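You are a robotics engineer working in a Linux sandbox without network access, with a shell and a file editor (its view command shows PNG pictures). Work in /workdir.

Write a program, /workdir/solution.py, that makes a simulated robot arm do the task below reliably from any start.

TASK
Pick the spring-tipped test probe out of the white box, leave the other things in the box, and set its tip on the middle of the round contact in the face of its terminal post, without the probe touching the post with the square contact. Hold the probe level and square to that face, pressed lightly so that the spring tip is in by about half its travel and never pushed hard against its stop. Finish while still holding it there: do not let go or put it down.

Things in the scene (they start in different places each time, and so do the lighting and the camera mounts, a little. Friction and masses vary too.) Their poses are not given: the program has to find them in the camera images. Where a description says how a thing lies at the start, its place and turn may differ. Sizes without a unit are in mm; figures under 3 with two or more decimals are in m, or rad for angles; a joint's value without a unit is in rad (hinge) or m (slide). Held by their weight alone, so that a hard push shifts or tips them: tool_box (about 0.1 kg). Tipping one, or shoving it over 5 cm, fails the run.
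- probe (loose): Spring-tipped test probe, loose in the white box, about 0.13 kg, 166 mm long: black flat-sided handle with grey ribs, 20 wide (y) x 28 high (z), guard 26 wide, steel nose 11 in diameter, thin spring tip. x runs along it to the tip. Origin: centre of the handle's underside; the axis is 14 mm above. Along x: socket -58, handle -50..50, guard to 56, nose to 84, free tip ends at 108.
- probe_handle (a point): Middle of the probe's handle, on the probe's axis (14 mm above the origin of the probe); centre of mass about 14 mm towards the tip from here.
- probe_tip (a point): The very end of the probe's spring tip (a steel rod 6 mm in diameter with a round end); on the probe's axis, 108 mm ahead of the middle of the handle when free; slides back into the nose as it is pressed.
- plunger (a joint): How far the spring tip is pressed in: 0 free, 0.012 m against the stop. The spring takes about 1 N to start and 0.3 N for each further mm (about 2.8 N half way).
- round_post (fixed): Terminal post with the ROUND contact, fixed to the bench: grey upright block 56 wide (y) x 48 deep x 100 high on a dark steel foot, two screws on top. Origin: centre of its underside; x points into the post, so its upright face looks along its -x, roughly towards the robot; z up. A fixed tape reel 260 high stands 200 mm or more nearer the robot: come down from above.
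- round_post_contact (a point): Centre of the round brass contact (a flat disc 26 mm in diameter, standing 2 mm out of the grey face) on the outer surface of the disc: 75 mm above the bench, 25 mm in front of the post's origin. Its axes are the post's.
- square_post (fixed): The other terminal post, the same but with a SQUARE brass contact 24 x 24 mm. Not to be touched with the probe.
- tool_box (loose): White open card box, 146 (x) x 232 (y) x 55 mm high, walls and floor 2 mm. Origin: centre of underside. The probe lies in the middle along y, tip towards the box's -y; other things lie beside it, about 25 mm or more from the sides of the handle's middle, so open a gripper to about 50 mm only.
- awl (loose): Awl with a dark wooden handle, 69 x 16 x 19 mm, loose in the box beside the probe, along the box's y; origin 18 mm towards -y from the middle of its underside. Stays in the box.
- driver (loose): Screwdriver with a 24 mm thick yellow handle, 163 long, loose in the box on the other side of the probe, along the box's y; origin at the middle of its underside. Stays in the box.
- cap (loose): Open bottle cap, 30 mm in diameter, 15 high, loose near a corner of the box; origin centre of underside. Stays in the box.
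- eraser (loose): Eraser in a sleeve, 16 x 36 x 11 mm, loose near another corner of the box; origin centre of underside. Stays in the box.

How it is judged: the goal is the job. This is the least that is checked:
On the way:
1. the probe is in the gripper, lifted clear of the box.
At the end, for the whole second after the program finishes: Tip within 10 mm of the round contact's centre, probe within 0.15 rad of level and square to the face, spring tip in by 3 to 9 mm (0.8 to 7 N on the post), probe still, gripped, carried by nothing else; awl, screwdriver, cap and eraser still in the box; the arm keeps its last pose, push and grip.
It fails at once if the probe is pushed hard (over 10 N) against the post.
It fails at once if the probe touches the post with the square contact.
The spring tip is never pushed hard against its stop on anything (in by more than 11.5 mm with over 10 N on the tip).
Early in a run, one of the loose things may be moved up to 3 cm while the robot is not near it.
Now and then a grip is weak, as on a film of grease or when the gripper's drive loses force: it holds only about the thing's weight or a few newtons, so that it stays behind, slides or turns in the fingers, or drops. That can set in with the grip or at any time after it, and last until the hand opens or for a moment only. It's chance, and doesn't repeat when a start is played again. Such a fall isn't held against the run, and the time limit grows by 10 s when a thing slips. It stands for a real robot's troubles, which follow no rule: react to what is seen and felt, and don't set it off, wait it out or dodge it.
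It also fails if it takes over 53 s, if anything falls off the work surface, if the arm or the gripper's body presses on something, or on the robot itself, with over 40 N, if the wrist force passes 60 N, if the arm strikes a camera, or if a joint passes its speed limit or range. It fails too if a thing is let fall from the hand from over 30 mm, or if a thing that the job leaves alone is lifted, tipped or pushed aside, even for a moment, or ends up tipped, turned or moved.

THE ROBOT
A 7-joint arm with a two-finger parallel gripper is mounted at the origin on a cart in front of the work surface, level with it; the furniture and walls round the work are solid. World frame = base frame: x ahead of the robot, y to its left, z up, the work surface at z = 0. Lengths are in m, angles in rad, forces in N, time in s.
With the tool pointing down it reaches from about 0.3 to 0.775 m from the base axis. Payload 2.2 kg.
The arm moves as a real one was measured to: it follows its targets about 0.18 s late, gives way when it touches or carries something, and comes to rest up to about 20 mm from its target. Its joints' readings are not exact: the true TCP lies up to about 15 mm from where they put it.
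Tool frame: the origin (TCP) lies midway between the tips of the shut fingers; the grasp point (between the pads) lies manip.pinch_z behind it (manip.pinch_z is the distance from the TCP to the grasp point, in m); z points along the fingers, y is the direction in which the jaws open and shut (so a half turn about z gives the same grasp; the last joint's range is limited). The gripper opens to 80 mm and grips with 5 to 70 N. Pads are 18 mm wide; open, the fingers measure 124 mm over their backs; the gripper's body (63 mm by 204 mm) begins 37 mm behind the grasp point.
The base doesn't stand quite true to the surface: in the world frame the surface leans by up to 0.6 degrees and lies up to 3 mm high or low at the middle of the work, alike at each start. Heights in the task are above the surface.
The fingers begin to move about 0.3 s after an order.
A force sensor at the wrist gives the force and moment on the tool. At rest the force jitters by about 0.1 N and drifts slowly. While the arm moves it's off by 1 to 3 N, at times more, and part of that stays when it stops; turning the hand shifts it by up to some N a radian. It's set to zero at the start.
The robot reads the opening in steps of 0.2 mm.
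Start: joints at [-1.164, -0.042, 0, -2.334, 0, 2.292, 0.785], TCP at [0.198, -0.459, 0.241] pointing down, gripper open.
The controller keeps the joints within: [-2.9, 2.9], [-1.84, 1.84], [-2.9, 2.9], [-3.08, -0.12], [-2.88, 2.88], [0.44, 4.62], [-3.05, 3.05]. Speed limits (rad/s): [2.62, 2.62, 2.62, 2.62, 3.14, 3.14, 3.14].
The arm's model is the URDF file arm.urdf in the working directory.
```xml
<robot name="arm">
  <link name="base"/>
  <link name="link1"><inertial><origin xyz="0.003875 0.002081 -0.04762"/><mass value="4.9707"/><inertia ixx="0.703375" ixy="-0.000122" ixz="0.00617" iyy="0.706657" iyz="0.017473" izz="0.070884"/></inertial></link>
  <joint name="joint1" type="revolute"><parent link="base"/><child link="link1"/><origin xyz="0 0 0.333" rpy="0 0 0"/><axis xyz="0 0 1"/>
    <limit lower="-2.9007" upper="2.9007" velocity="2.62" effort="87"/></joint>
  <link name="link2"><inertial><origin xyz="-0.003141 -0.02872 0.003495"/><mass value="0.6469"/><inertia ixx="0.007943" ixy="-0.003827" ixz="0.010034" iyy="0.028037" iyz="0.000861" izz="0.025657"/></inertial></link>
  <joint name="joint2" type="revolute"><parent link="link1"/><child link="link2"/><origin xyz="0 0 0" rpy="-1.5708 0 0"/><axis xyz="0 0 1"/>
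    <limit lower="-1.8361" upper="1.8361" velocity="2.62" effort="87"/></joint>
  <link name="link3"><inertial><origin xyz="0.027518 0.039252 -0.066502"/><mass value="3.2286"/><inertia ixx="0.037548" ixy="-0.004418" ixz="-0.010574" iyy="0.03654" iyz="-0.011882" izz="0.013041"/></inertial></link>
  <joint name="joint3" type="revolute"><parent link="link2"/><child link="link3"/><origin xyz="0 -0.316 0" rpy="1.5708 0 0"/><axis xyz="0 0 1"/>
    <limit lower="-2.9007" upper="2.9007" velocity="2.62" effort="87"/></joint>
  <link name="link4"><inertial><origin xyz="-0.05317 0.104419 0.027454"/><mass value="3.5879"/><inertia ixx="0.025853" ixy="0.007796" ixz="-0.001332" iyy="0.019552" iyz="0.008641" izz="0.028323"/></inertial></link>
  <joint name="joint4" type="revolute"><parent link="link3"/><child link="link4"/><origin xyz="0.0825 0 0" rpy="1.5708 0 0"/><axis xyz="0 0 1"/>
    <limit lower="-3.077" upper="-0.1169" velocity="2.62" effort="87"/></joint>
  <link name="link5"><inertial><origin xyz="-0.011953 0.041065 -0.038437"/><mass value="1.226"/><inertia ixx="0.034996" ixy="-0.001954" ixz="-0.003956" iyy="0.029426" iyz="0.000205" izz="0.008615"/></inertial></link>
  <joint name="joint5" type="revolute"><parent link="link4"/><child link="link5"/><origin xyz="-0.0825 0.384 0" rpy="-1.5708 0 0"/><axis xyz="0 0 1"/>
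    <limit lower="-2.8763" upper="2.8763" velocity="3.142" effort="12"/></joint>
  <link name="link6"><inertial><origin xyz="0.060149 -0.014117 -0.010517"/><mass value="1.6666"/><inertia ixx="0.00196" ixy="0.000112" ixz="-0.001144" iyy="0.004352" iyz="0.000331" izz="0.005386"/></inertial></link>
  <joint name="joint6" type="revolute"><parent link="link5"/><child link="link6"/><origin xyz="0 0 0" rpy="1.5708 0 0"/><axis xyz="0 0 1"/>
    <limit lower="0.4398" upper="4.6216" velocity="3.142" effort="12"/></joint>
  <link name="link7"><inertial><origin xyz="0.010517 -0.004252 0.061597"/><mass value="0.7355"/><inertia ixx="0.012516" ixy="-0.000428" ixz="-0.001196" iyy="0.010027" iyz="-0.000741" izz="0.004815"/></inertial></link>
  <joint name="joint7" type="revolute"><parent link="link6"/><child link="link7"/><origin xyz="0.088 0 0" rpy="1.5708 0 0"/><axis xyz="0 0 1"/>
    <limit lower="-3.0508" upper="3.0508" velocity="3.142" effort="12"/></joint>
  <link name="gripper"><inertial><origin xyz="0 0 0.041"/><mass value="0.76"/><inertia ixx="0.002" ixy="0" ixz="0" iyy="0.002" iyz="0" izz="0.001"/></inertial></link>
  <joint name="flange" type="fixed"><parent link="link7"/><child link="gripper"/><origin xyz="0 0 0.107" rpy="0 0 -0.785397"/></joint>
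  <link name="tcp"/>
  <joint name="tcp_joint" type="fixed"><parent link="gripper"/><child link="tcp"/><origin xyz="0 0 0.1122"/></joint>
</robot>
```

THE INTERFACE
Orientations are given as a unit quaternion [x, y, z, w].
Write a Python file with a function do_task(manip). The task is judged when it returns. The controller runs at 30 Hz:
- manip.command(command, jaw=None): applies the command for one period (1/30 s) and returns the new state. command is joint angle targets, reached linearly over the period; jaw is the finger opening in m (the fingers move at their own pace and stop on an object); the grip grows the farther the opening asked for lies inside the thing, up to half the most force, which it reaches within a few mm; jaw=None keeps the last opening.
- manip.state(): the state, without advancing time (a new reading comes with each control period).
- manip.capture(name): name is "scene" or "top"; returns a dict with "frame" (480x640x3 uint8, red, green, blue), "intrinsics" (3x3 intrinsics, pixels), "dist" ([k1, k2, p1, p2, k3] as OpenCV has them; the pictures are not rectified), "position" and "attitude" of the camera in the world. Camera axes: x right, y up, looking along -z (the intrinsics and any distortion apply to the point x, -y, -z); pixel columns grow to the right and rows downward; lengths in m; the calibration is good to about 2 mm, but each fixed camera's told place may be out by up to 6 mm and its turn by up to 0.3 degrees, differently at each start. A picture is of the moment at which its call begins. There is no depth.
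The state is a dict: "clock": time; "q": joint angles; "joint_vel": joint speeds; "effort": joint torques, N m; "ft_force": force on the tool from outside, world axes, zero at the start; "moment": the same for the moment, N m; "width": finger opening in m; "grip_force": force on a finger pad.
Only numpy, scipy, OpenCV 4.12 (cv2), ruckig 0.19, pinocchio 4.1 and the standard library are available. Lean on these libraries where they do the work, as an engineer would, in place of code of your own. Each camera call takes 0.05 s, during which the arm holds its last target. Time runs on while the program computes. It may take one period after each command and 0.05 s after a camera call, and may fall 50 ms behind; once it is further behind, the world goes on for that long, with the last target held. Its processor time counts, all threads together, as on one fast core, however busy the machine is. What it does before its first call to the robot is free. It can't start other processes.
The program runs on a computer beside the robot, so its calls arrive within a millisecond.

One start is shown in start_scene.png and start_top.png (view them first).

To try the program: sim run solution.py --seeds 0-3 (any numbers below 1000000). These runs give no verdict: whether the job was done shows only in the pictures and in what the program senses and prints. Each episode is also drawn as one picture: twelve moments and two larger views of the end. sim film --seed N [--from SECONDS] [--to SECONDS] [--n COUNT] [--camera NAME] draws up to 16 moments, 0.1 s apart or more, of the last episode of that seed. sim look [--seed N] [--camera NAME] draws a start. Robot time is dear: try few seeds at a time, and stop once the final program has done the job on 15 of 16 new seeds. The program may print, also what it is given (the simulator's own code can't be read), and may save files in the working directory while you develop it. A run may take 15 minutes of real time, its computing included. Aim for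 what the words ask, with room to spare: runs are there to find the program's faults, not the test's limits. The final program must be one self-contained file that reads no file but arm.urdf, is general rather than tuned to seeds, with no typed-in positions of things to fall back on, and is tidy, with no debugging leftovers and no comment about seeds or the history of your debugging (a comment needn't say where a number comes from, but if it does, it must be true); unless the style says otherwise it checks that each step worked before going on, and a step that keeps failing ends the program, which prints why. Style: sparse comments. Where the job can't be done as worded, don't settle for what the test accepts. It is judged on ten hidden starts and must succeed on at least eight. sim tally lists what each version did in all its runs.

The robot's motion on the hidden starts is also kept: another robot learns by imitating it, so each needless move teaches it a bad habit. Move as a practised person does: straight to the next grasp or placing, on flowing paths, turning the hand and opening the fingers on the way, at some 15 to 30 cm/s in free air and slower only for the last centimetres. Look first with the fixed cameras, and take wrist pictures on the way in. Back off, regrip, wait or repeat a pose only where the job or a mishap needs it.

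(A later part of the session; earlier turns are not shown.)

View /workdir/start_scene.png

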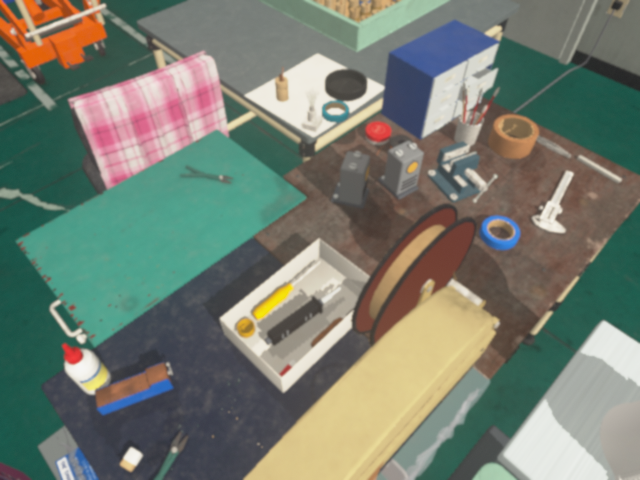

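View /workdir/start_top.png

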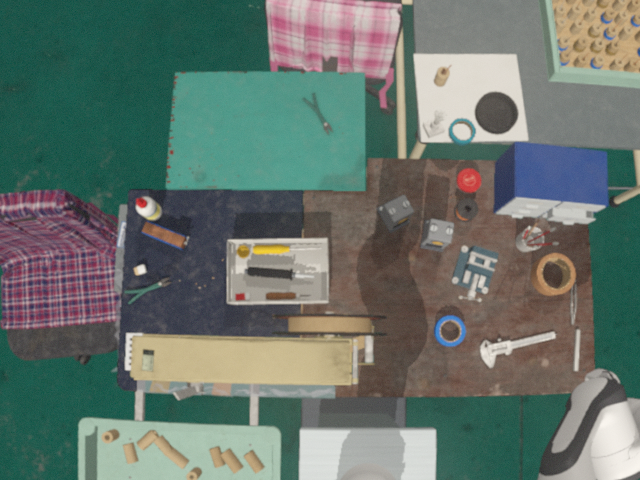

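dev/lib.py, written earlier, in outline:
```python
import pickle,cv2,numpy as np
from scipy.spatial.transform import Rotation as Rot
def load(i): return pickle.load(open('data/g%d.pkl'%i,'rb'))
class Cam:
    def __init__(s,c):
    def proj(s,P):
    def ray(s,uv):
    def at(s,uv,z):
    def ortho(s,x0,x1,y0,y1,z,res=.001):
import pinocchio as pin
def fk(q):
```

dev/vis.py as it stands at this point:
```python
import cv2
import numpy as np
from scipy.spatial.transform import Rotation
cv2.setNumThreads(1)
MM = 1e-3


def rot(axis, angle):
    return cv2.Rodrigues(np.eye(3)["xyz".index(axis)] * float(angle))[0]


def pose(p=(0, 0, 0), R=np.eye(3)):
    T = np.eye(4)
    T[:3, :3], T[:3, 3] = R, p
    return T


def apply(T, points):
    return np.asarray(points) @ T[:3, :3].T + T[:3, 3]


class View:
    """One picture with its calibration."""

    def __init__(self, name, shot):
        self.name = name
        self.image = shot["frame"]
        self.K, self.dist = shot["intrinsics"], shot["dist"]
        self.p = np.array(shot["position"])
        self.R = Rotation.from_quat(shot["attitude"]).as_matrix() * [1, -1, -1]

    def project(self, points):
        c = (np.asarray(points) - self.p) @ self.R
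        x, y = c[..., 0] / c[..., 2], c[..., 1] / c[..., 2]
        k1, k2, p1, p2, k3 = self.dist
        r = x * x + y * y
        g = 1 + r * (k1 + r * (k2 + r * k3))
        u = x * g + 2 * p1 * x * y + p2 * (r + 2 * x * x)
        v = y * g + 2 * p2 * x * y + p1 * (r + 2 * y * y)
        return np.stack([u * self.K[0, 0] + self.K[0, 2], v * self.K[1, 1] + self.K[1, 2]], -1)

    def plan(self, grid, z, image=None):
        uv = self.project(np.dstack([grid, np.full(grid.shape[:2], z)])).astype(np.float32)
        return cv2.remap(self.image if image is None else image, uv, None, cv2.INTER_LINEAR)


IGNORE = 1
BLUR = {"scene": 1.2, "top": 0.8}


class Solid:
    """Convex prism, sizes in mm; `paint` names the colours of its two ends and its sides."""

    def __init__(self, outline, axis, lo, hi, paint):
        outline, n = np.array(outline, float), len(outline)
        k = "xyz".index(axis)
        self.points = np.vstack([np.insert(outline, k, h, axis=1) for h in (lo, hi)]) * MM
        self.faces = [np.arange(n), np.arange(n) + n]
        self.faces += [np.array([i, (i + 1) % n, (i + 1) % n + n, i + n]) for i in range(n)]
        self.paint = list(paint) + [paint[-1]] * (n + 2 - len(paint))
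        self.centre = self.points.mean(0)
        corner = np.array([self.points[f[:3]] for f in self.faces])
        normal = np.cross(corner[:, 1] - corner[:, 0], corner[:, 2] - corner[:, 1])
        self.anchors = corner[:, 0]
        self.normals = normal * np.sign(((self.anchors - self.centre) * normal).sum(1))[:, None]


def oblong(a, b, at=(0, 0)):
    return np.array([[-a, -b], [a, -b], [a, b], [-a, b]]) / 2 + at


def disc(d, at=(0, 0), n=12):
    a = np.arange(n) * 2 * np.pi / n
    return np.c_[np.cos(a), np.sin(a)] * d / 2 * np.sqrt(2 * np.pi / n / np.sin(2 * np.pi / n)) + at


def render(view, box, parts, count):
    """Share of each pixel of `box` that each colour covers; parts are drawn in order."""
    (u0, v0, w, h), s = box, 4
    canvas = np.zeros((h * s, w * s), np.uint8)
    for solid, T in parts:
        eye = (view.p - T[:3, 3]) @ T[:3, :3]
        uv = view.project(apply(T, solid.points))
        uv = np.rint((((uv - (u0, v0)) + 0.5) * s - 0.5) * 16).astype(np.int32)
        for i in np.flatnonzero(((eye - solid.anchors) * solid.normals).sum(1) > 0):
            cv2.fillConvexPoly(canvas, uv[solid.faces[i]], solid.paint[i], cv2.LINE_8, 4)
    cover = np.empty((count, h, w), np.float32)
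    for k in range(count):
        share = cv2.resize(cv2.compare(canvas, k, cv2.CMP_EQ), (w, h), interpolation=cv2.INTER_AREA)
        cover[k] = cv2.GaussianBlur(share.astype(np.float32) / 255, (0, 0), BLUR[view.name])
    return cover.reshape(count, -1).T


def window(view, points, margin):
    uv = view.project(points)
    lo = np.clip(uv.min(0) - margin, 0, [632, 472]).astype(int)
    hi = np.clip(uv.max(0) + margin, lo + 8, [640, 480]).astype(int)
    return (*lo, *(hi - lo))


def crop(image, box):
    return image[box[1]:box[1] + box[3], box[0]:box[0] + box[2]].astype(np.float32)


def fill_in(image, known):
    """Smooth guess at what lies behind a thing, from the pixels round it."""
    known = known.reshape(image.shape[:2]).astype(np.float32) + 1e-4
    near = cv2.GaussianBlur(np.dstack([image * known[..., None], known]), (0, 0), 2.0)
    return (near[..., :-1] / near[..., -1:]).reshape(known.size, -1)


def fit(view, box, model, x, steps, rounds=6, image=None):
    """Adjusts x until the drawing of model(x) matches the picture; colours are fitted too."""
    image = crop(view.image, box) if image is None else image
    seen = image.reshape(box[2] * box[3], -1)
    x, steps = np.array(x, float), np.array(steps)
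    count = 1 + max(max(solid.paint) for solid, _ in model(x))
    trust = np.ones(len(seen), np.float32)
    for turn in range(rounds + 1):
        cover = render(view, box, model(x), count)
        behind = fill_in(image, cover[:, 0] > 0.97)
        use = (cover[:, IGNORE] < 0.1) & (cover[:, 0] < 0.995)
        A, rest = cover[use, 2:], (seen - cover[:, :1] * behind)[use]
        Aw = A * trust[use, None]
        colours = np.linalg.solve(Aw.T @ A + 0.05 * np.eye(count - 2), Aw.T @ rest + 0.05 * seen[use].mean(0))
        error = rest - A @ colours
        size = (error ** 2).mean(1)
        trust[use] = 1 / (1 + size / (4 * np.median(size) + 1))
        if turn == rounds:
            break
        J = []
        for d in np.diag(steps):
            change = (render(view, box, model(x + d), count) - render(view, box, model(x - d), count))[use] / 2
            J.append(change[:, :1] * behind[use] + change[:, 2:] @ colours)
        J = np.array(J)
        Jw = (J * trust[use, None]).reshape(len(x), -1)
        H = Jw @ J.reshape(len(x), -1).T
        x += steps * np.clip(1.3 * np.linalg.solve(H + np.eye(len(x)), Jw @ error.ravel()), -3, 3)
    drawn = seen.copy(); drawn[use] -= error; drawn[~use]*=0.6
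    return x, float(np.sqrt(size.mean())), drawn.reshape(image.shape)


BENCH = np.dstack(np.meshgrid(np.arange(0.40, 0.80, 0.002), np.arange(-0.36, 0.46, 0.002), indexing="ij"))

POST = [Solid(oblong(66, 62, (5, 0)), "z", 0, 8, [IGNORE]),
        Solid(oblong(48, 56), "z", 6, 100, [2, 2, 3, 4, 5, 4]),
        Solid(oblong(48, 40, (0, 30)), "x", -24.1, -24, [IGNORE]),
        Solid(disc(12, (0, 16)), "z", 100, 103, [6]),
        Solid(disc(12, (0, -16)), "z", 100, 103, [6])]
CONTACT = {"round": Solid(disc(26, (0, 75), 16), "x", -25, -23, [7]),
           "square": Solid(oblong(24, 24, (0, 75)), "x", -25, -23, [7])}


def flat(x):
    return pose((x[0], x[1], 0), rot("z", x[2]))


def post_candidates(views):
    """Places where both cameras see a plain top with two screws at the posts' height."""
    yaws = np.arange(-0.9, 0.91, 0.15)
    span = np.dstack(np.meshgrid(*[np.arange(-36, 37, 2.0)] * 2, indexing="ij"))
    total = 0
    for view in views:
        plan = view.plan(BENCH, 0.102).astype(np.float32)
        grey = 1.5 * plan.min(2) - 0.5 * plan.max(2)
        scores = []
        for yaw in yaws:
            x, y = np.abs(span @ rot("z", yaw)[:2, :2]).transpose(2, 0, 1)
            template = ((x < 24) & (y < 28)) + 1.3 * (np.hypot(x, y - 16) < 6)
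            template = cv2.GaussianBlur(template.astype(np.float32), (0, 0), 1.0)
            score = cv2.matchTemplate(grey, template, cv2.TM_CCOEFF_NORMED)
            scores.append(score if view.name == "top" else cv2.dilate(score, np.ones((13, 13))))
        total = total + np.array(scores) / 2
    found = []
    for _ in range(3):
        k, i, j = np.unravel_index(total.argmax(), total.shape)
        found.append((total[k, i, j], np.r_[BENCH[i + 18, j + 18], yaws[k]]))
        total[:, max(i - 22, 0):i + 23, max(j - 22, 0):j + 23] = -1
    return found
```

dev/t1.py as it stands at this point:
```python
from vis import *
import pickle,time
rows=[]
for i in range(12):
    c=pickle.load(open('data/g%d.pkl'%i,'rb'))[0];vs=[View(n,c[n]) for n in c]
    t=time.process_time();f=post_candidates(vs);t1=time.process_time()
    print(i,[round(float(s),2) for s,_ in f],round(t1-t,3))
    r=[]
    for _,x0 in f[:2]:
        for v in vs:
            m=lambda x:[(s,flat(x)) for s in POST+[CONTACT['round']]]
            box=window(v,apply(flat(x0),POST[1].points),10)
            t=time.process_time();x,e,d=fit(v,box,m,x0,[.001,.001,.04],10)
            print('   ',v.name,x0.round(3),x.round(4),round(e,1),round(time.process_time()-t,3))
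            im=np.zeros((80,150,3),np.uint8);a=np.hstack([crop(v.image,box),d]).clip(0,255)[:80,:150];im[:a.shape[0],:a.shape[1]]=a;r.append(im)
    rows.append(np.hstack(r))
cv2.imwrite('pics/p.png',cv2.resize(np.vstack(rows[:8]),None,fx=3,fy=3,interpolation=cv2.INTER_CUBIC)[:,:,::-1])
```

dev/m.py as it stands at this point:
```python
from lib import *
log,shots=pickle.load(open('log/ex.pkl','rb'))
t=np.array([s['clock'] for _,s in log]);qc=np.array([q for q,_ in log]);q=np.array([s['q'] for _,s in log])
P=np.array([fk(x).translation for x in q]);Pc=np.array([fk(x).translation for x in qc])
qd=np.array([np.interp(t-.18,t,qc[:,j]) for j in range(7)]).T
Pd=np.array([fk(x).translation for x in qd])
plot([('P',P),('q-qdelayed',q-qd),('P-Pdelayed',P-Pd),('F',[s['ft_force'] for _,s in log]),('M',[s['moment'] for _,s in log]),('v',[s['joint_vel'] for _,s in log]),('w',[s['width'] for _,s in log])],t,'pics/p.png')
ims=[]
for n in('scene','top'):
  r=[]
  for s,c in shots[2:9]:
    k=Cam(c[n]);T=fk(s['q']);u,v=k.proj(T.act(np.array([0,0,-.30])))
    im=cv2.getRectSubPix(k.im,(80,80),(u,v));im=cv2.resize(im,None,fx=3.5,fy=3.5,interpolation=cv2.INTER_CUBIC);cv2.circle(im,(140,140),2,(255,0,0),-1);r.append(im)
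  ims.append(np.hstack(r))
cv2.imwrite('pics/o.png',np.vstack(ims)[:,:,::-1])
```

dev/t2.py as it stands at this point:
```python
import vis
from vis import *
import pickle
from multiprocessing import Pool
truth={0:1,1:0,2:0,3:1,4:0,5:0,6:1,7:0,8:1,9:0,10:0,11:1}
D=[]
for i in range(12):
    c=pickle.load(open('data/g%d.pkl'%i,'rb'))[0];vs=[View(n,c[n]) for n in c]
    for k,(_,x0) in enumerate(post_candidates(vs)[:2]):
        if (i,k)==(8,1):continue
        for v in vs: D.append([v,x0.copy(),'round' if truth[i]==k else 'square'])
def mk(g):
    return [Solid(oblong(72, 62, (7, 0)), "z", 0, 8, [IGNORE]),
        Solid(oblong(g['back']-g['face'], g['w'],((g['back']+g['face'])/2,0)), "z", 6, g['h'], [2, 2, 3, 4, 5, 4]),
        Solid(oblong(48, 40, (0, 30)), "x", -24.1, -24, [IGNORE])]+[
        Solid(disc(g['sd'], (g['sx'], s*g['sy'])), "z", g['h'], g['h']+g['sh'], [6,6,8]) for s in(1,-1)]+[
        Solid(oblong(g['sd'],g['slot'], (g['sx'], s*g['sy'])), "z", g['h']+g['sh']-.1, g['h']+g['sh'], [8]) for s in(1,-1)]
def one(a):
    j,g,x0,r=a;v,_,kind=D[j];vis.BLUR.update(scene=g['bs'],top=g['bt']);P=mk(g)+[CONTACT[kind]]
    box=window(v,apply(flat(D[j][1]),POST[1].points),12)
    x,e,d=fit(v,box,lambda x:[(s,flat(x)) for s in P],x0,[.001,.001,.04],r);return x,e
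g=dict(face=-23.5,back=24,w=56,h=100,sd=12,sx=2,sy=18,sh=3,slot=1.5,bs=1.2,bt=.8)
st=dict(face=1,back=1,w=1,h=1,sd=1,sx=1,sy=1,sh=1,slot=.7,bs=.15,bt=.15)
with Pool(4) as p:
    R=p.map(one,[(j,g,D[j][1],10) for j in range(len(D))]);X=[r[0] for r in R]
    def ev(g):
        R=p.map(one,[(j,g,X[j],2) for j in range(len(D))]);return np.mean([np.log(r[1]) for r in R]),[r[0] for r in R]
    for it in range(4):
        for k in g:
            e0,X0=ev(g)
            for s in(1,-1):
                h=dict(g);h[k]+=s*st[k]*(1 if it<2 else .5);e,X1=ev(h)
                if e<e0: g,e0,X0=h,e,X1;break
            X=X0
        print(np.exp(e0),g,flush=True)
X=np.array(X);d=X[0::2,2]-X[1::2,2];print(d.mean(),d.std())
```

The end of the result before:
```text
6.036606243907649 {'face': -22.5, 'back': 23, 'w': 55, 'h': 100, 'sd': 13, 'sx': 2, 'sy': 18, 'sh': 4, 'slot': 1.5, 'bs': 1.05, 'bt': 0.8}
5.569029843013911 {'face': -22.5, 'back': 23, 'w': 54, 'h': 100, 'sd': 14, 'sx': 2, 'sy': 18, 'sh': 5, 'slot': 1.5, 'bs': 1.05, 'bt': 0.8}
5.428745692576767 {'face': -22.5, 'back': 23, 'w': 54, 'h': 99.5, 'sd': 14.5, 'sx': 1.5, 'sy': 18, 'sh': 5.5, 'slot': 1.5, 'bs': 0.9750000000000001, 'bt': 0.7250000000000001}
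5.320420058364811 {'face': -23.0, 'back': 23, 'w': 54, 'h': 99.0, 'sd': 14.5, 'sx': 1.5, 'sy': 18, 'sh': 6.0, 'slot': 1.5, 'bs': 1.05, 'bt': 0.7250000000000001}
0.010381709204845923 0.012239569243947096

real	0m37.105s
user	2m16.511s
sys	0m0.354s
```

```bash
cd /workdir; python3 - <<'E'
s=open('dev/vis.py').read()
a=s.index('POST = [');b=s.index('CONTACT = {')
s=s[:a]+'''POST = [Solid(oblong(72, 62, (7, 0)), "z", 0, 8, [IGNORE]),
        Solid(oblong(46, 54.5), "z", 6, 99.5, [2, 2, 3, 4, 5, 4]),
        Solid(oblong(48, 40, (0, 30)), "x", -24.1, -24, [IGNORE]),
        *(Solid(disc(14.5, (1.5, y)), "z", 99.5, 105, [6, 6, 8]) for y in (-18, 18)),
        *(Solid(oblong(14.5, 1.5, (1.5, y)), "z", 104.9, 105, [8]) for y in (-18, 18))]
'''+s[b:]
s=s.replace('"scene": 1.2, "top": 0.8','"scene": 1.05, "top": 0.75').replace('y - 16) < 6','y - 18) < 6')
s+='''

def roundness(view, T):
    """Evidence that the contact of the post at T is round (positive) or square (negative)."""
    if (view.p - apply(T, [-0.025, 0, 0.075])) @ -T[:3, 0] < 0.08:
        return 0.0
    face = Solid(oblong(44, 42, (0, 75)), "x", -23.1, -23, [2])
    box = window(view, apply(T, face.points), 4)
    rgb = crop(view.image, box)
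    brass = (rgb[..., 0] + rgb[..., 1] - 2 * rgb[..., 2]).ravel()
    use = render(view, box, [(face, T), (CONTACT["square"], T)], 8)[:, 0] < 0.4
    across = view.R[:, :2] * np.linalg.norm(view.p - T[:3, 3]) / view.K[0, 0]
    misfit = {}
    for shape, solid in CONTACT.items():
        def drawn(shift):
            return render(view, box, [(solid, pose(across @ shift) @ T)], 8)[use, 7]
        shift = np.zeros(2)
        for _ in range(4):
            A = np.column_stack([drawn(shift), *(drawn(shift + d) - drawn(shift - d) for d in np.eye(2) / 2), np.ones(use.sum())])
            c = np.linalg.lstsq(A, brass[use], rcond=None)[0]
            shift += np.clip(c[1:3] / c[0], -0.7, 0.7)
        misfit[shape] = np.mean((brass[use] - A @ c) ** 2)
    print('      ',view.name,use.sum(),shift.round(2),c[0].round(),{k:round(v**.5,1) for k,v in misfit.items()})
    return use.sum() * np.log(misfit["square"] / misfit["round"])
'''
open('dev/vis.py','w').write(s)
E
cat > dev/t1.py <<'E'
from vis import *
import pickle,time
truth={0:1,1:0,2:0,3:1,4:0,5:0,6:1,7:0,8:1,9:0,10:0,11:1}
for i in range(12):
    c=pickle.load(open('data/g%d.pkl'%i,'rb'))[0];vs=[View(n,c[n]) for n in c]
    f=post_candidates(vs)
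    for k,(_,x0) in enumerate(f[:2]):
        r=[]
        for v in vs:
            m=lambda x:[(s,flat(x)) for s in POST+[CONTACT['round']]]
            box=window(v,apply(flat(x0),POST[1].points),12)
            x,e,d=fit(v,box,m,x0,[.001,.001,.04],10)
            r.append(round(roundness(v,flat(x))))
        print(i,'round' if truth[i]==k else 'square',r,x.round(3))
E
python3 dev/t1.py
```

```text
       scene 52 [ 0.89 -1.49] 116.0 {'round': np.float64(6.8), 'square': np.float64(4.4)}
       top 33 [0.61 0.46] 113.0 {'round': np.float64(13.8), 'square': np.float64(16.0)}
0 square [-46, 10] [ 0.579 -0.048  0.381]
       scene 284 [ 0.14 -0.2 ] 133.0 {'round': np.float64(11.0), 'square': np.float64(18.8)}
       top 57 [-0.03  0.54] 109.0 {'round': np.float64(11.6), 'square': np.float64(12.2)}
0 round [304, 6] [ 0.584  0.055 -0.213]
       scene 208 [ 0.28 -0.33] 117.0 {'round': np.float64(5.6), 'square': np.float64(13.2)}
       top 78 [0.22 0.35] 135.0 {'round': np.float64(11.0), 'square': np.float64(13.9)}
1 round [355, 36] [ 0.707 -0.001  0.109]
       scene 284 [ 0.23 -0.41] 137.0 {'round': np.float64(11.3), 'square': np.float64(5.1)}
       top 92 [0.06 0.2 ] 138.0 {'round': np.float64(8.0), 'square': np.float64(8.1)}
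1 square [-456, 4] [ 0.698 -0.108 -0.36 ]
       scene 281 [ 0.04 -0.2 ] 155.0 {'round': np.float64(7.2), 'square': np.float64(17.5)}
       top 82 [-0.03  0.19] 119.0 {'round': np.float64(12.3), 'square': np.float64(14.2)}
2 round [504, 24] [ 0.692 -0.022 -0.24 ]
       scene 145 [ 0.24 -0.38] 138.0 {'round': np.float64(10.5), 'square': np.float64(8.0)}
       top 52 [0.27 0.38] 104.0 {'round': np.float64(9.2), 'square': np.float64(10.9)}
2 square [-81, 18] [ 0.602 -0.148  0.084]
       scene 280 [ 0.4  -0.22] 133.0 {'round': np.float64(11.1), 'square': np.float64(7.4)}
       top 75 [0.08 0.25] 116.0 {'round': np.float64(11.3), 'square': np.float64(11.2)}
3 square [-224, -1] [ 0.656 -0.067 -0.296]
       scene 247 [ 0.19 -0.31] 134.0 {'round': np.float64(7.6), 'square': np.float64(15.0)}
       top 58 [0.03 0.32] 110.0 {'round': np.float64(11.0), 'square': np.float64(13.0)}
3 round [339, 20] [ 0.562 -0.134 -0.28 ]
       scene 220 [ 0.27 -0.27] 112.0 {'round': np.float64(6.2), 'square': np.float64(11.5)}
       top 81 [0.17 0.13] 117.0 {'round': np.float64(11.4), 'square': np.float64(13.0)}
4 round [267, 23] [ 0.685 -0.062 -0.099]
4 square [0, 0] [ 0.576 -0.114  0.488]
       scene 174 [ 0.28 -0.56] 147.0 {'round': np.float64(7.3), 'square': np.float64(16.0)}
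       top 68 [0.24 0.02] 123.0 {'round': np.float64(14.6), 'square': np.float64(17.4)}
5 round [273, 24] [0.655 0.05  0.219]
       scene 119 [ 0.52 -0.9 ] 149.0 {'round': np.float64(12.1), 'square': np.float64(6.0)}
       top 52 [0.27 0.1 ] 116.0 {'round': np.float64(13.4), 'square': np.float64(13.2)}
5 square [-166, -1] [ 0.628 -0.144  0.152]
       scene 245 [ 0.36 -0.31] 117.0 {'round': np.float64(7.9), 'square': np.float64(14.5)}
       top 56 [0.13 0.51] 82.0 {'round': np.float64(7.2), 'square': np.float64(8.4)}
6 square [297, 18] [ 0.576 -0.019 -0.216]
       scene 230 [ 0.43 -0.46] 118.0 {'round': np.float64(9.4), 'square': np.float64(5.7)}
       top 78 [0.33 0.15] 93.0 {'round': np.float64(12.6), 'square': np.float64(10.8)}
6 round [-230, -23] [ 0.682 -0.03  -0.1  ]
       scene 200 [ 0.09 -0.53] 127.0 {'round': np.float64(6.7), 'square': np.float64(15.3)}
       top 67 [0.16 0.18] 115.0 {'round': np.float64(10.0), 'square': np.float64(12.3)}
7 round [328, 28] [ 0.647 -0.036  0.082]
       scene 189 [ 0.27 -0.35] 101.0 {'round': np.float64(8.2), 'square': np.float64(5.8)}
       top 50 [0.08 0.17] 88.0 {'round': np.float64(6.8), 'square': np.float64(9.0)}
7 square [-131, 28] [ 0.565 -0.137 -0.051]
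       scene 326 [ 0.13 -0.04] 136.0 {'round': np.float64(10.8), 'square': np.float64(7.4)}
       top 78 [-0.21 -0.14] 111.0 {'round': np.float64(11.1), 'square': np.float64(9.2)}
8 square [-250, -29] [ 0.609 -0.072 -0.725]
       scene 159 [ 0.23 -0.48] 108.0 {'round': np.float64(6.9), 'square': np.float64(12.4)}
       top 75 [ 0.3  -0.07] 100.0 {'round': np.float64(9.4), 'square': np.float64(13.4)}
8 round [187, 53] [ 0.7   -0.152  0.067]
       scene 83 [ 0.55 -0.37] 97.0 {'round': np.float64(5.7), 'square': np.float64(10.6)}
       top 41 [0.41 0.68] 91.0 {'round': np.float64(7.8), 'square': np.float64(10.3)}
9 round [102, 23] [ 0.564 -0.081  0.243]
       scene 246 [ 0.4  -0.47] 113.0 {'round': np.float64(9.5), 'square': np.float64(7.9)}
       top 90 [0.09 0.13] 102.0 {'round': np.float64(9.1), 'square': np.float64(9.2)}
9 square [-89, 1] [ 0.725 -0.046 -0.115]
       scene 266 [ 0.1  -0.14] 162.0 {'round': np.float64(9.1), 'square': np.float64(19.7)}
       top 75 [0.04 0.33] 125.0 {'round': np.float64(10.6), 'square': np.float64(11.7)}
10 round [414, 16] [ 0.674  0.028 -0.11 ]
       scene 160 [ 0.29 -0.32] 179.0 {'round': np.float64(12.1), 'square': np.float64(8.9)}
       top 63 [0.11 0.11] 149.0 {'round': np.float64(13.8), 'square': np.float64(12.8)}
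10 square [-97, -9] [ 0.653 -0.078  0.142]
       scene 239 [ 0.59 -0.08] 154.0 {'round': np.float64(13.6), 'square': np.float64(9.7)}
       top 61 [0.28 0.67] 112.0 {'round': np.float64(7.4), 'square': np.float64(6.1)}
11 square [-162, -23] [ 0.56  -0.02  -0.175]
       scene 145 [ 0.88 -0.44] 129.0 {'round': np.float64(7.5), 'square': np.float64(15.2)}
       top 71 [0.26 0.65] 111.0 {'round': np.float64(8.4), 'square': np.float64(10.1)}
11 round [204, 26] [ 0.683 -0.046  0.218]
```

```bash
cd /workdir; sed -i "/print('      '/d" dev/vis.py; cat >> dev/vis.py <<'E'


def probe_solids(g):
    return [Solid(disc(g['so']), "x", -58, -50, [2]),
         Solid(oblong(g['w'], g['h']), "x", -50, 50, [3, 3, 4, 3, 4, 3]),
         Solid(oblong(g['gw'], g['gh']), "x", 50, 56, [3, 3, 4, 3, 4, 3]),
         Solid(disc(g['co']), "x", 56, g['cl'], [2]),
         Solid(disc(11), "x", g['cl'], 84, [5]),
         Solid(disc(6, n=8), "x", 84, 107, [5])]
PG=dict(so=13,w=20,h=28,gw=26,gh=28,co=14,cl=60)
PROBE=probe_solids(PG)

def probe_parts(view, T, P=None):
    P=P or PROBE
    ahead = (view.p - T[:3, 3]) @ T[:3, 0]
    return [(s, T) for s in sorted(P, key=lambda s: -abs(s.centre[0] - ahead))]

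def probe_candidates(view):
    plan = view.plan(BENCH, 0.02).max(2).astype(np.float32)
    span = np.dstack(np.meshgrid(*[np.arange(-64, 65, 2.0)] * 2, indexing="ij"))
    best=[]
    for yaw in np.arange(-np.pi,0,.1):
        x, y = np.abs(span @ rot("z", yaw)[:2, :2]).transpose(2, 0, 1)
        bar=(x<52)&(y<10);rim=(x<60)&(y>13)&(y<24)
        k=(rim/rim.sum()-bar/bar.sum()).astype(np.float32)
        sc=cv2.filter2D(plan,-1,k);i,j=np.unravel_index(sc.argmax(),sc.shape);best.append((sc[i,j],*BENCH[i,j],yaw))
    return max(best)

CAP_RADIUS, CAP_HEIGHT = 0.0315, 0.272

def find_cap(view, T, reach=14, R=CAP_RADIUS):
    a = np.linspace(0, 2 * np.pi, 48, endpoint=False)
    out = np.c_[np.cos(a), np.sin(a), 0 * a]
    centre = apply(T, [0, 0, -CAP_HEIGHT])
    sight = (view.p - centre) / np.linalg.norm(view.p - centre)
    if sight[2] < 0.85:
        out = out[out @ T[:3, :3].T @ sight > -0.1]
    rim = view.project(centre + R * out @ T[:3, :3].T)
    along = view.project(centre + R * out @ (T[:3, :3] @ rot("z", 0.01)).T) - rim
    normal = along[:, ::-1] * [1, -1] / np.linalg.norm(along, axis=1)[:, None]
    normal *= np.sign(((rim - view.project(centre)) * normal).sum(1))[:, None]
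    if (rim < 8).any() or (rim > [632, 472]).any():
        return None
    grey = view.image[..., 1].astype(np.float32)

    def sample(uv):
        return cv2.remap(grey, uv.astype(np.float32), None, cv2.INTER_LINEAR, borderMode=cv2.BORDER_REPLICATE)
    shifts = np.mgrid[-reach:reach + 1, -reach:reach + 1].reshape(2, -1).T
    at = rim + shifts[:, None]
    shift = shifts[np.minimum(sample(at + 1.5 * normal) - sample(at - 2 * normal), 70).mean(1).argmax()].astype(float)
    depth = np.arange(-3.5, 3.6, 0.25)
    for _ in range(2):
        profile = sample((rim + shift)[:, None] + normal[:, None] * depth[:, None])
        slope = profile[:, 4:] - profile[:, :-4]
        weight = np.maximum(slope - 0.6 * slope.max(1, keepdims=True), 0) + 1e-9
        offset = weight @ depth[2:-2] / weight.sum(1)
        good = slope.max(1) > 15
        for _ in range(3):
            if good.sum() < 0.6 * len(rim):
                return None
            A=np.c_[normal,np.ones(len(rim))]
            step = np.linalg.lstsq(normal[good], offset[good], rcond=None)[0]
            ex=np.linalg.lstsq(A[good], offset[good], rcond=None)[0]
            miss = np.abs(offset - normal @ step)
            good &= miss < max(0.6, 2.5 * np.median(miss[good]))
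        shift += step
    return view.project(centre) + shift, shift, good.mean(), np.sqrt((miss[good]**2).mean()), ex[2]
E
cat > dev/t3.py <<'E'
from vis import *
import lib,pickle,time
from multiprocessing import Pool
D=[]
lie=lambda x:pose((x[0],x[1],.016),rot('z',x[2]))
for i in range(12):
    c=pickle.load(open('data/g%d.pkl'%i,'rb'))[0];vs=[View(n,c[n]) for n in c]
    t=time.process_time();b=probe_candidates(vs[1]);print(i,np.round(b,3),time.process_time()-t)
    for v in vs: D.append((v,np.array(b[1:])))
def one(a):
    j,g,x0,r=a;v=D[j][0];P=probe_solids(g)
    box=window(v,apply(lie(D[j][1]),np.vstack([s.points for s in P])),12)
    x,e,d=fit(v,box,lambda x:probe_parts(v,lie(x),P),x0,[.001,.001,.02],r);return x,e,np.hstack([crop(v.image,box),d])
g=dict(PG)
with Pool(4) as p:
    R=p.map(one,[(j,g,D[j][1],12) for j in range(len(D))]);X=[r[0] for r in R]
    def ev(g):
        R=p.map(one,[(j,g,X[j],2) for j in range(len(D))]);return np.mean([np.log(r[1]) for r in R]),[r[0] for r in R]
    for it in range(4):
        for k in g:
            e0,X0=ev(g)
            for s in(1,-1):
                h=dict(g);h[k]+=s;e,X1=ev(h)
                if e<e0: g,e0,X0=h,e,X1;break
            X=X0
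        print(np.exp(e0),g,flush=True)
    R=p.map(one,[(j,g,X[j],2) for j in range(len(D))])
X=np.array(X);print(np.c_[X[1::2],X[0::2]-X[1::2]].round(4))
o=np.zeros((400,660,3),np.uint8)
for j in range(12):
    a=R[j][2].clip(0,255)[:100,:220];o[j//3*100:,j%3*220:][:a.shape[0],:a.shape[1]]=a
cv2.imwrite('pics/p.png',cv2.resize(o,None,fx=3,fy=3,interpolation=cv2.INTER_CUBIC)[:,:,::-1])
log,shots=pickle.load(open('log/ex.pkl','rb'))
for s,c in shots:
    for n in c:
        t=time.process_time();r=find_cap(View(n,c[n]),lib.fk(s['q']).homogeneous);print(n,r and [np.round(a,2) for a in r],round(time.process_time()-t,4))
E
python3 dev/t3.py
```

View /workdir/pics/p.png

```text
0 [162.884   0.562   0.3    -1.242] 0.11264885999999996
1 [150.229   0.558   0.292  -1.842] 0.11362840200000002
2 [153.278   0.566   0.158  -2.042] 0.11233200900000018
3 [134.699   0.618   0.18   -1.642] 0.111671238
4 [156.525   0.574   0.226  -1.942] 0.11387523299999991
5 [152.022   0.59    0.284  -1.842] 0.11180911800000004
6 [120.367   0.542   0.226  -1.742] 0.11295251099999981
7 [147.852   0.552   0.19   -1.642] 0.11226766899999996
8 [151.935   0.612   0.204  -1.442] 0.11213610899999993
9 [144.735   0.538   0.252  -1.242] 0.11169216800000004
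10 [130.541   0.566   0.172  -1.742] 0.1132491520000003
11 [149.657   0.578   0.178  -2.042] 0.11407380300000014
18.372859441142843 {'so': 12, 'w': 20, 'h': 27, 'gw': 25, 'gh': 27, 'co': 14, 'cl': 61}
17.138307922491673 {'so': 11, 'w': 19, 'h': 26, 'gw': 24, 'gh': 26, 'co': 13, 'cl': 61}
14.654635620533513 {'so': 11, 'w': 18, 'h': 25, 'gw': 23, 'gh': 25, 'co': 13, 'cl': 62}
12.674887145644306 {'so': 10, 'w': 17, 'h': 24, 'gw': 22, 'gh': 24, 'co': 12, 'cl': 62}
[[ 5.6260e-01  3.0200e-01 -1.2877e+00  4.8000e-03 -4.7000e-03  3.6000e-03]
 [ 5.5990e-01  2.9720e-01 -1.8463e+00 -8.7000e-03 -6.0000e-04 -3.5000e-03]
 [ 5.6680e-01  1.5940e-01 -1.9921e+00  3.6000e-03 -9.0000e-04 -1.6000e-03]
 [ 6.1840e-01  1.8230e-01 -1.6159e+00  9.0000e-04  6.5000e-03  5.7000e-03]
 [ 5.7640e-01  2.3000e-01 -1.9673e+00  3.8000e-03 -1.0000e-04  6.4000e-03]
 [ 5.9150e-01  2.8780e-01 -1.8648e+00  4.1000e-03  1.7000e-03  7.0000e-03]
 [ 5.4420e-01  2.3000e-01 -1.7110e+00  4.1000e-03  3.6000e-03  3.1000e-03]
 [ 5.5380e-01  1.9450e-01 -1.6667e+00 -7.8000e-03  2.5000e-03 -5.4000e-03]
 [ 6.1220e-01  2.0730e-01 -1.4124e+00  5.9000e-03  1.4000e-03  9.7000e-03]
 [ 5.3800e-01  2.5610e-01 -1.2571e+00 -1.1400e-02  1.9000e-03  5.6000e-03]
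 [ 5.6780e-01  1.7550e-01 -1.7167e+00  3.0000e-04  8.0000e-04 -4.5000e-03]
 [ 5.8250e-01  1.8370e-01 -2.0112e+00  2.9000e-03  1.7000e-03  2.4000e-03]]
scene None 0.0009
top None 0.0003
scene None 0.0002
top [array([299.42, 186.54]), array([-2.02, -5.44]), np.float64(1.0), np.float64(1.18), np.float64(1.1)] 0.0027
scene [array([277.23,  71.77]), array([-5.44, -5.57]), np.float64(0.81), np.float64(1.42), np.float64(5.15)] 0.0012
top [array([302.87, 204.56]), array([-1.43, -3.89]), np.float64(0.98), np.float64(0.89), np.float64(0.77)] 0.0014
scene [array([286.12, 127.68]), array([-2.65, -3.96]), np.float64(1.0), np.float64(1.52), np.float64(0.77)] 0.0011
top [array([305.55, 216.18]), array([-1.2 , -3.31]), np.float64(0.98), np.float64(0.85), np.float64(0.76)] 0.0014
scene [array([276.97,  45.46]), array([-7.51, -6.41]), np.float64(0.69), np.float64(1.02), np.float64(6.21)] 0.0011
top [array([302.81, 202.79]), array([-1.39, -3.96]), np.float64(1.0), np.float64(1.02), np.float64(0.93)] 0.0014
scene None 0.0002
top [array([391.72, 197.56]), array([-0.21, -4.28]), np.float64(0.94), np.float64(1.02), np.float64(0.9)] 0.0013
scene [array([368.55,  65.71]), array([-2.65, -5.27]), np.float64(0.81), np.float64(1.3), np.float64(5.1)] 0.0011
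top [array([391.61, 213.97]), array([-0.18, -3.34]), np.float64(0.96), np.float64(0.88), np.float64(0.76)] 0.0014
scene None 0.0002
top [array([474.19, 225.56]), array([ 1.08, -3.8 ]), np.float64(0.98), np.float64(0.99), np.float64(0.75)] 0.0013
scene [array([471.16,  53.62]), array([-1.16, -5.87]), np.float64(0.81), np.float64(1.42), np.float64(5.91)] 0.0011
top [array([461.27, 259.02]), array([ 0.95, -2.73]), np.float64(0.98), np.float64(0.96), np.float64(0.83)] 0.0013
```

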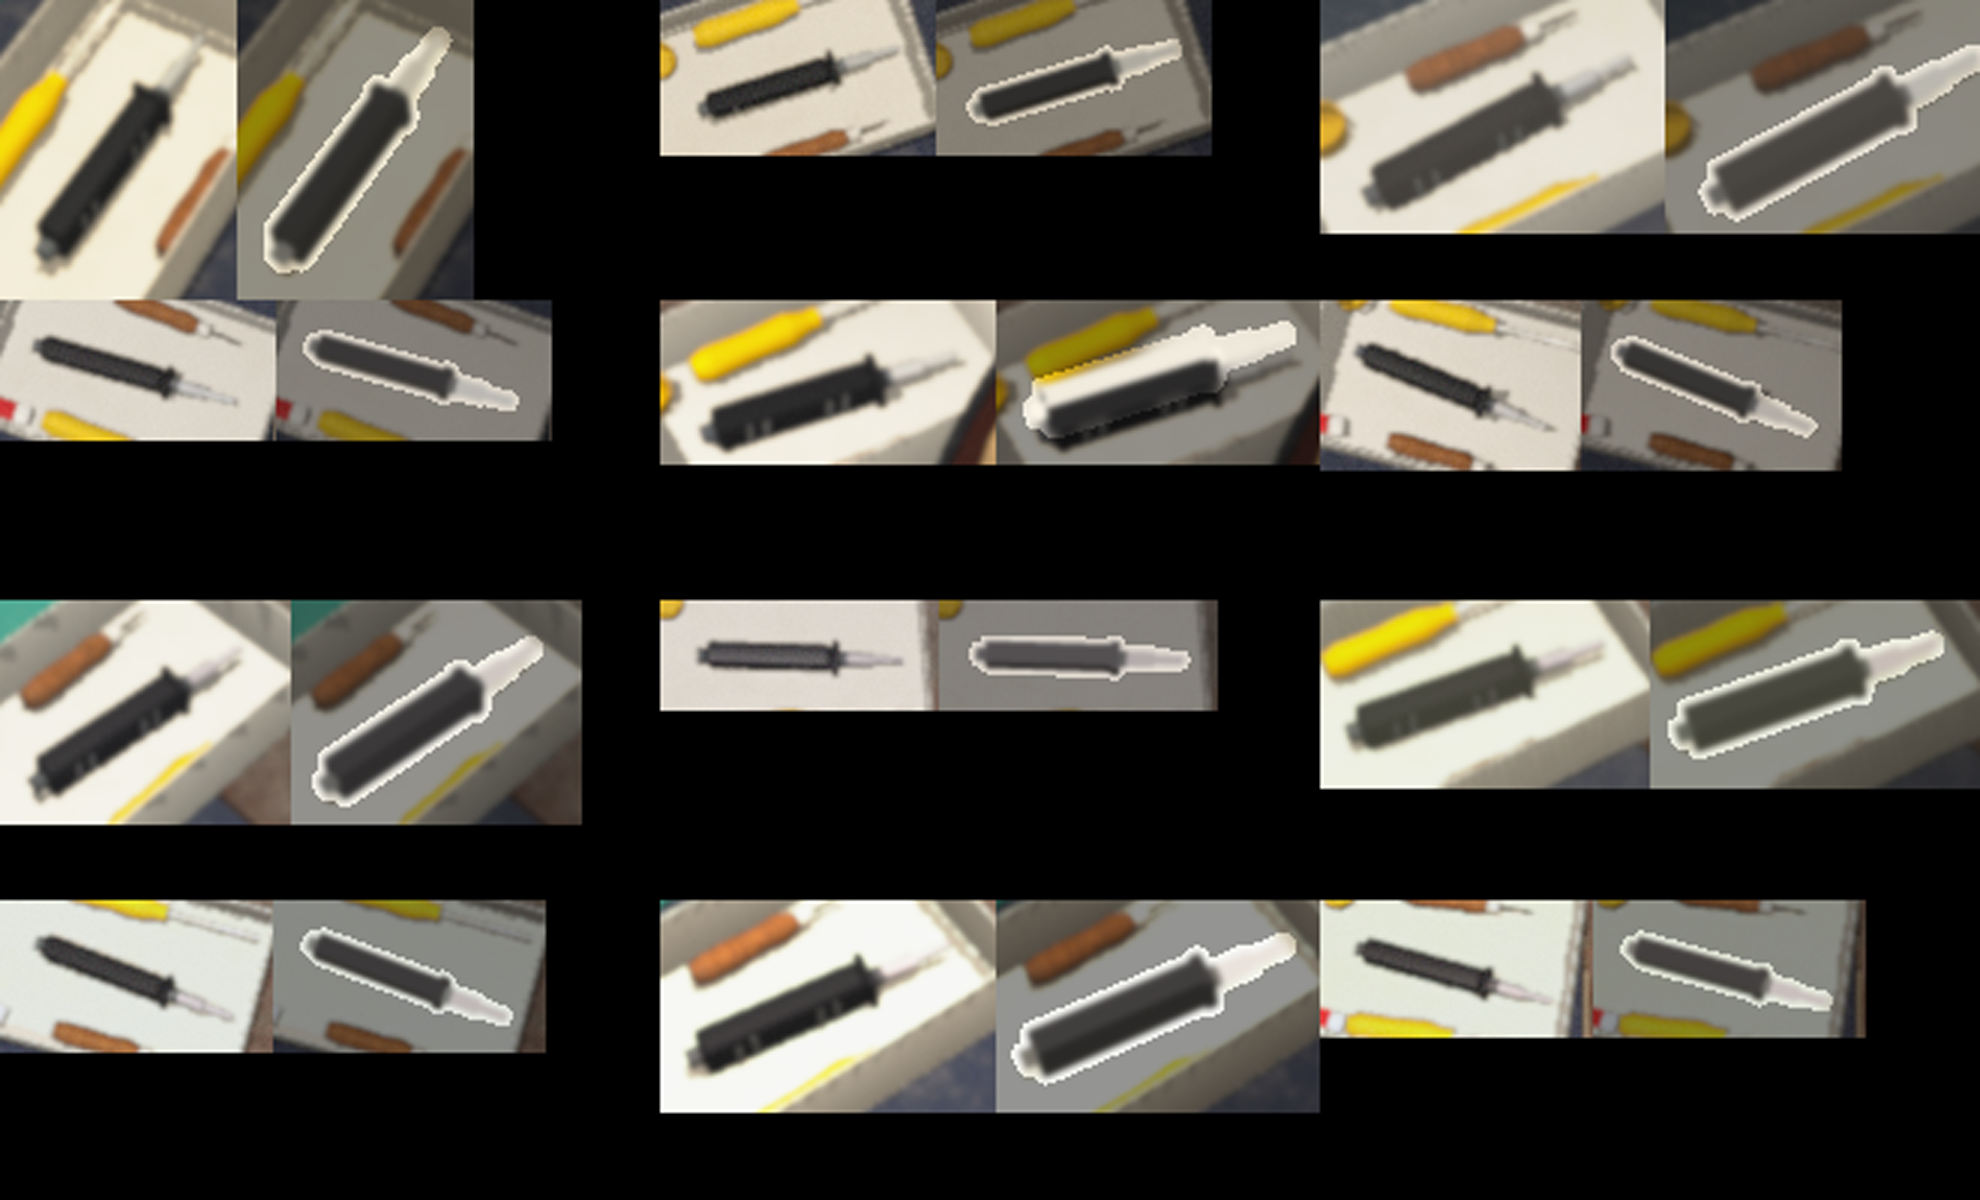

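```bash
cd /workdir; python3 - <<'E'
s=open('dev/vis.py').read()
s=s.replace('self.image = shot["frame"]','self.frame = shot["frame"]\n        self.image = cv2.LUT(self.frame, LINEAR)')
s=s.replace('self.image if image is None else image, uv','self.frame if image is None else image, uv')
s=s.replace('MM = 1e-3','MM = 1e-3\nLINEAR = (255 * (np.arange(256) / 255) ** 2.2).astype(np.float32)')
s=s.replace('+ 1))\n        if turn','+ 1))\n        if turn')
s=s.replace('CAP_RADIUS, CAP_HEIGHT = 0.0315','CAP_RADIUS, CAP_HEIGHT = 0.034')
open('dev/vis.py','w').write(s)
s=open('dev/t3.py').read()
s=s.replace("for v in vs: D.append((v,np.array(b[1:])))","for v in vs: D.append((v,np.array(b[1:])+([-.011,.007,0] if (i,v.name)==(2,'scene') else 0)))")
open('dev/t3.py','w').write(s)
s=open('dev/t2.py').read()
s=s.replace('6:1,','6:0,').replace("g=dict(face=-23.5,back=24,w=56,h=100,sd=12,sx=2,sy=18,sh=3,slot=1.5,bs=1.2,bt=.8)","g=dict(face=-23,back=23,w=54,h=100,sd=14,sx=2,sy=18,sh=5,slot=1.5,bs=1.05,bt=.75)")
open('dev/t2.py','w').write(s)
E
python3 dev/t3.py | tail -n +13; python3 dev/t2.py; python3 dev/t1.py
```

```text
18.219457052428613 {'so': 12, 'w': 19, 'h': 27, 'gw': 25, 'gh': 27, 'co': 15, 'cl': 61}
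16.211353374641934 {'so': 12, 'w': 18, 'h': 26, 'gw': 24, 'gh': 26, 'co': 14, 'cl': 62}
15.727254555876259 {'so': 11, 'w': 18, 'h': 25, 'gw': 23, 'gh': 25, 'co': 14, 'cl': 62}
15.650635592435254 {'so': 11, 'w': 18, 'h': 24, 'gw': 23, 'gh': 24, 'co': 13, 'cl': 62}
[[ 5.6260e-01  3.0190e-01 -1.2928e+00  4.7000e-03 -4.9000e-03  7.9000e-03]
 [ 5.6010e-01  2.9710e-01 -1.8466e+00 -8.7000e-03 -3.0000e-04 -5.3000e-03]
 [ 5.6690e-01  1.5960e-01 -1.9918e+00 -1.0600e-02  7.3000e-03 -6.9000e-03]
 [ 6.1820e-01  1.8240e-01 -1.6161e+00  1.1000e-03  6.7000e-03  1.5000e-03]
 [ 5.7660e-01  2.3000e-01 -1.9685e+00  3.5000e-03  2.0000e-04  4.9000e-03]
 [ 5.9160e-01  2.8780e-01 -1.8633e+00  4.0000e-03  1.8000e-03  5.9000e-03]
 [ 5.4430e-01  2.2990e-01 -1.7121e+00  4.0000e-03  3.6000e-03  2.4000e-03]
 [ 5.5370e-01  1.9440e-01 -1.6678e+00 -7.8000e-03  3.2000e-03 -3.6000e-03]
 [ 6.1210e-01  2.0720e-01 -1.4121e+00  6.1000e-03  1.1000e-03  7.8000e-03]
 [ 5.3790e-01  2.5610e-01 -1.2617e+00 -1.1100e-02  1.6000e-03  9.9000e-03]
 [ 5.6780e-01  1.7560e-01 -1.7169e+00  3.0000e-04  4.0000e-04 -6.0000e-03]
 [ 5.8290e-01  1.8390e-01 -2.0130e+00  2.9000e-03  1.4000e-03  2.2000e-03]]
scene None 0.0025
top None 0.0005
scene None 0.0004
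top [array([299.41, 186.46]), array([-2.03, -5.51]), np.float64(0.96), np.float64(0.56), np.float64(-0.37)] 0.0033
scene [array([277.98,  70.42]), array([-4.69, -6.92]), np.float64(0.81), np.float64(1.47), np.float64(5.07)] 0.0014
top [array([302.9 , 204.13]), array([-1.4 , -4.32]), np.float64(0.71), np.float64(0.39), np.float64(-0.32)] 0.0016
scene [array([286.27, 126.31]), array([-2.5 , -5.33]), np.float64(0.96), np.float64(1.45), np.float64(0.08)] 0.0013
top [array([305.47, 215.69]), array([-1.28, -3.8 ]), np.float64(0.65), np.float64(0.24), np.float64(-0.15)] 0.0015
scene [array([279.62,  44.06]), array([-4.85, -7.81]), np.float64(0.81), np.float64(1.61), np.float64(5.49)] 0.0014
top [array([302.86, 202.8 ]), array([-1.34, -3.96]), np.float64(0.98), np.float64(0.6), np.float64(-0.36)] 0.0015
scene None 0.0004
top [array([391.98, 197.21]), array([ 0.05, -4.63]), np.float64(0.85), np.float64(0.48), np.float64(-0.25)] 0.0016
scene [array([369.21,  64.69]), array([-1.99, -6.28]), np.float64(0.85), np.float64(1.29), np.float64(3.87)] 0.0013
top [array([391.81, 213.69]), array([ 0.03, -3.62]), np.float64(0.62), np.float64(0.29), np.float64(-0.16)] 0.0016
scene None 0.0004
top [array([474.63, 224.99]), array([ 1.53, -4.36]), np.float64(0.75), np.float64(0.47), np.float64(-0.17)] 0.0015
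scene [array([471.97,  52.78]), array([-0.35, -6.71]), np.float64(0.81), np.float64(1.39), np.float64(5.3)] 0.0013
top [array([461.71, 258.61]), array([ 1.39, -3.14]), np.float64(0.73), np.float64(0.29), np.float64(0.02)] 0.0015
4.879488445373651 {'face': -22, 'back': 23, 'w': 53, 'h': 100, 'sd': 14, 'sx': 2, 'sy': 18, 'sh': 6, 'slot': 2.2, 'bs': 1.05, 'bt': 0.75}
4.879111123560806 {'face': -22, 'back': 23, 'w': 53, 'h': 100, 'sd': 14, 'sx': 2, 'sy': 18, 'sh': 6, 'slot': 2.2, 'bs': 1.05, 'bt': 0.75}
4.7542934949050055 {'face': -22, 'back': 23, 'w': 53, 'h': 99.5, 'sd': 14, 'sx': 1.5, 'sy': 18, 'sh': 6.5, 'slot': 2.2, 'bs': 0.9750000000000001, 'bt': 0.75}
4.7021104455519644 {'face': -22, 'back': 23, 'w': 53, 'h': 99.0, 'sd': 14, 'sx': 1.5, 'sy': 18, 'sh': 7.0, 'slot': 2.2, 'bs': 0.9000000000000001, 'bt': 0.75}
0.006415012273154941 0.00724931205041695
0 square [-19, 7] [ 0.579 -0.048  0.382]
0 round [289, 8] [ 0.584  0.055 -0.216]
1 round [271, 26] [ 0.707 -0.001  0.112]
1 square [-297, 2] [ 0.698 -0.108 -0.365]
2 round [363, 15] [ 0.692 -0.021 -0.242]
2 square [-13, 23] [ 0.602 -0.148  0.08 ]
3 square [-175, 2] [ 0.656 -0.067 -0.296]
3 round [269, 20] [ 0.562 -0.134 -0.275]
4 round [224, 19] [ 0.685 -0.062 -0.106]
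4 square [0, 0] [ 0.576 -0.114  0.493]
5 round [192, 12] [0.655 0.05  0.219]
5 square [-71, 8] [ 0.628 -0.144  0.156]
6 square [291, 14] [ 0.576 -0.019 -0.213]
6 round [-148, -9] [ 0.683 -0.03  -0.097]
7 round [239, 18] [ 0.647 -0.036  0.082]
7 square [-63, 20] [ 0.565 -0.138 -0.043]
8 square [-122, -21] [ 0.609 -0.072 -0.73 ]
8 round [142, 20] [ 0.7   -0.152  0.06 ]
9 round [90, 13] [ 0.564 -0.081  0.244]
9 square [-48, 3] [ 0.725 -0.047 -0.122]
10 round [356, 25] [ 0.674  0.028 -0.11 ]
10 square [-39, -2] [ 0.653 -0.078  0.143]
11 square [-111, -13] [ 0.56  -0.02  -0.172]
11 round [179, 28] [ 0.683 -0.046  0.219]
```

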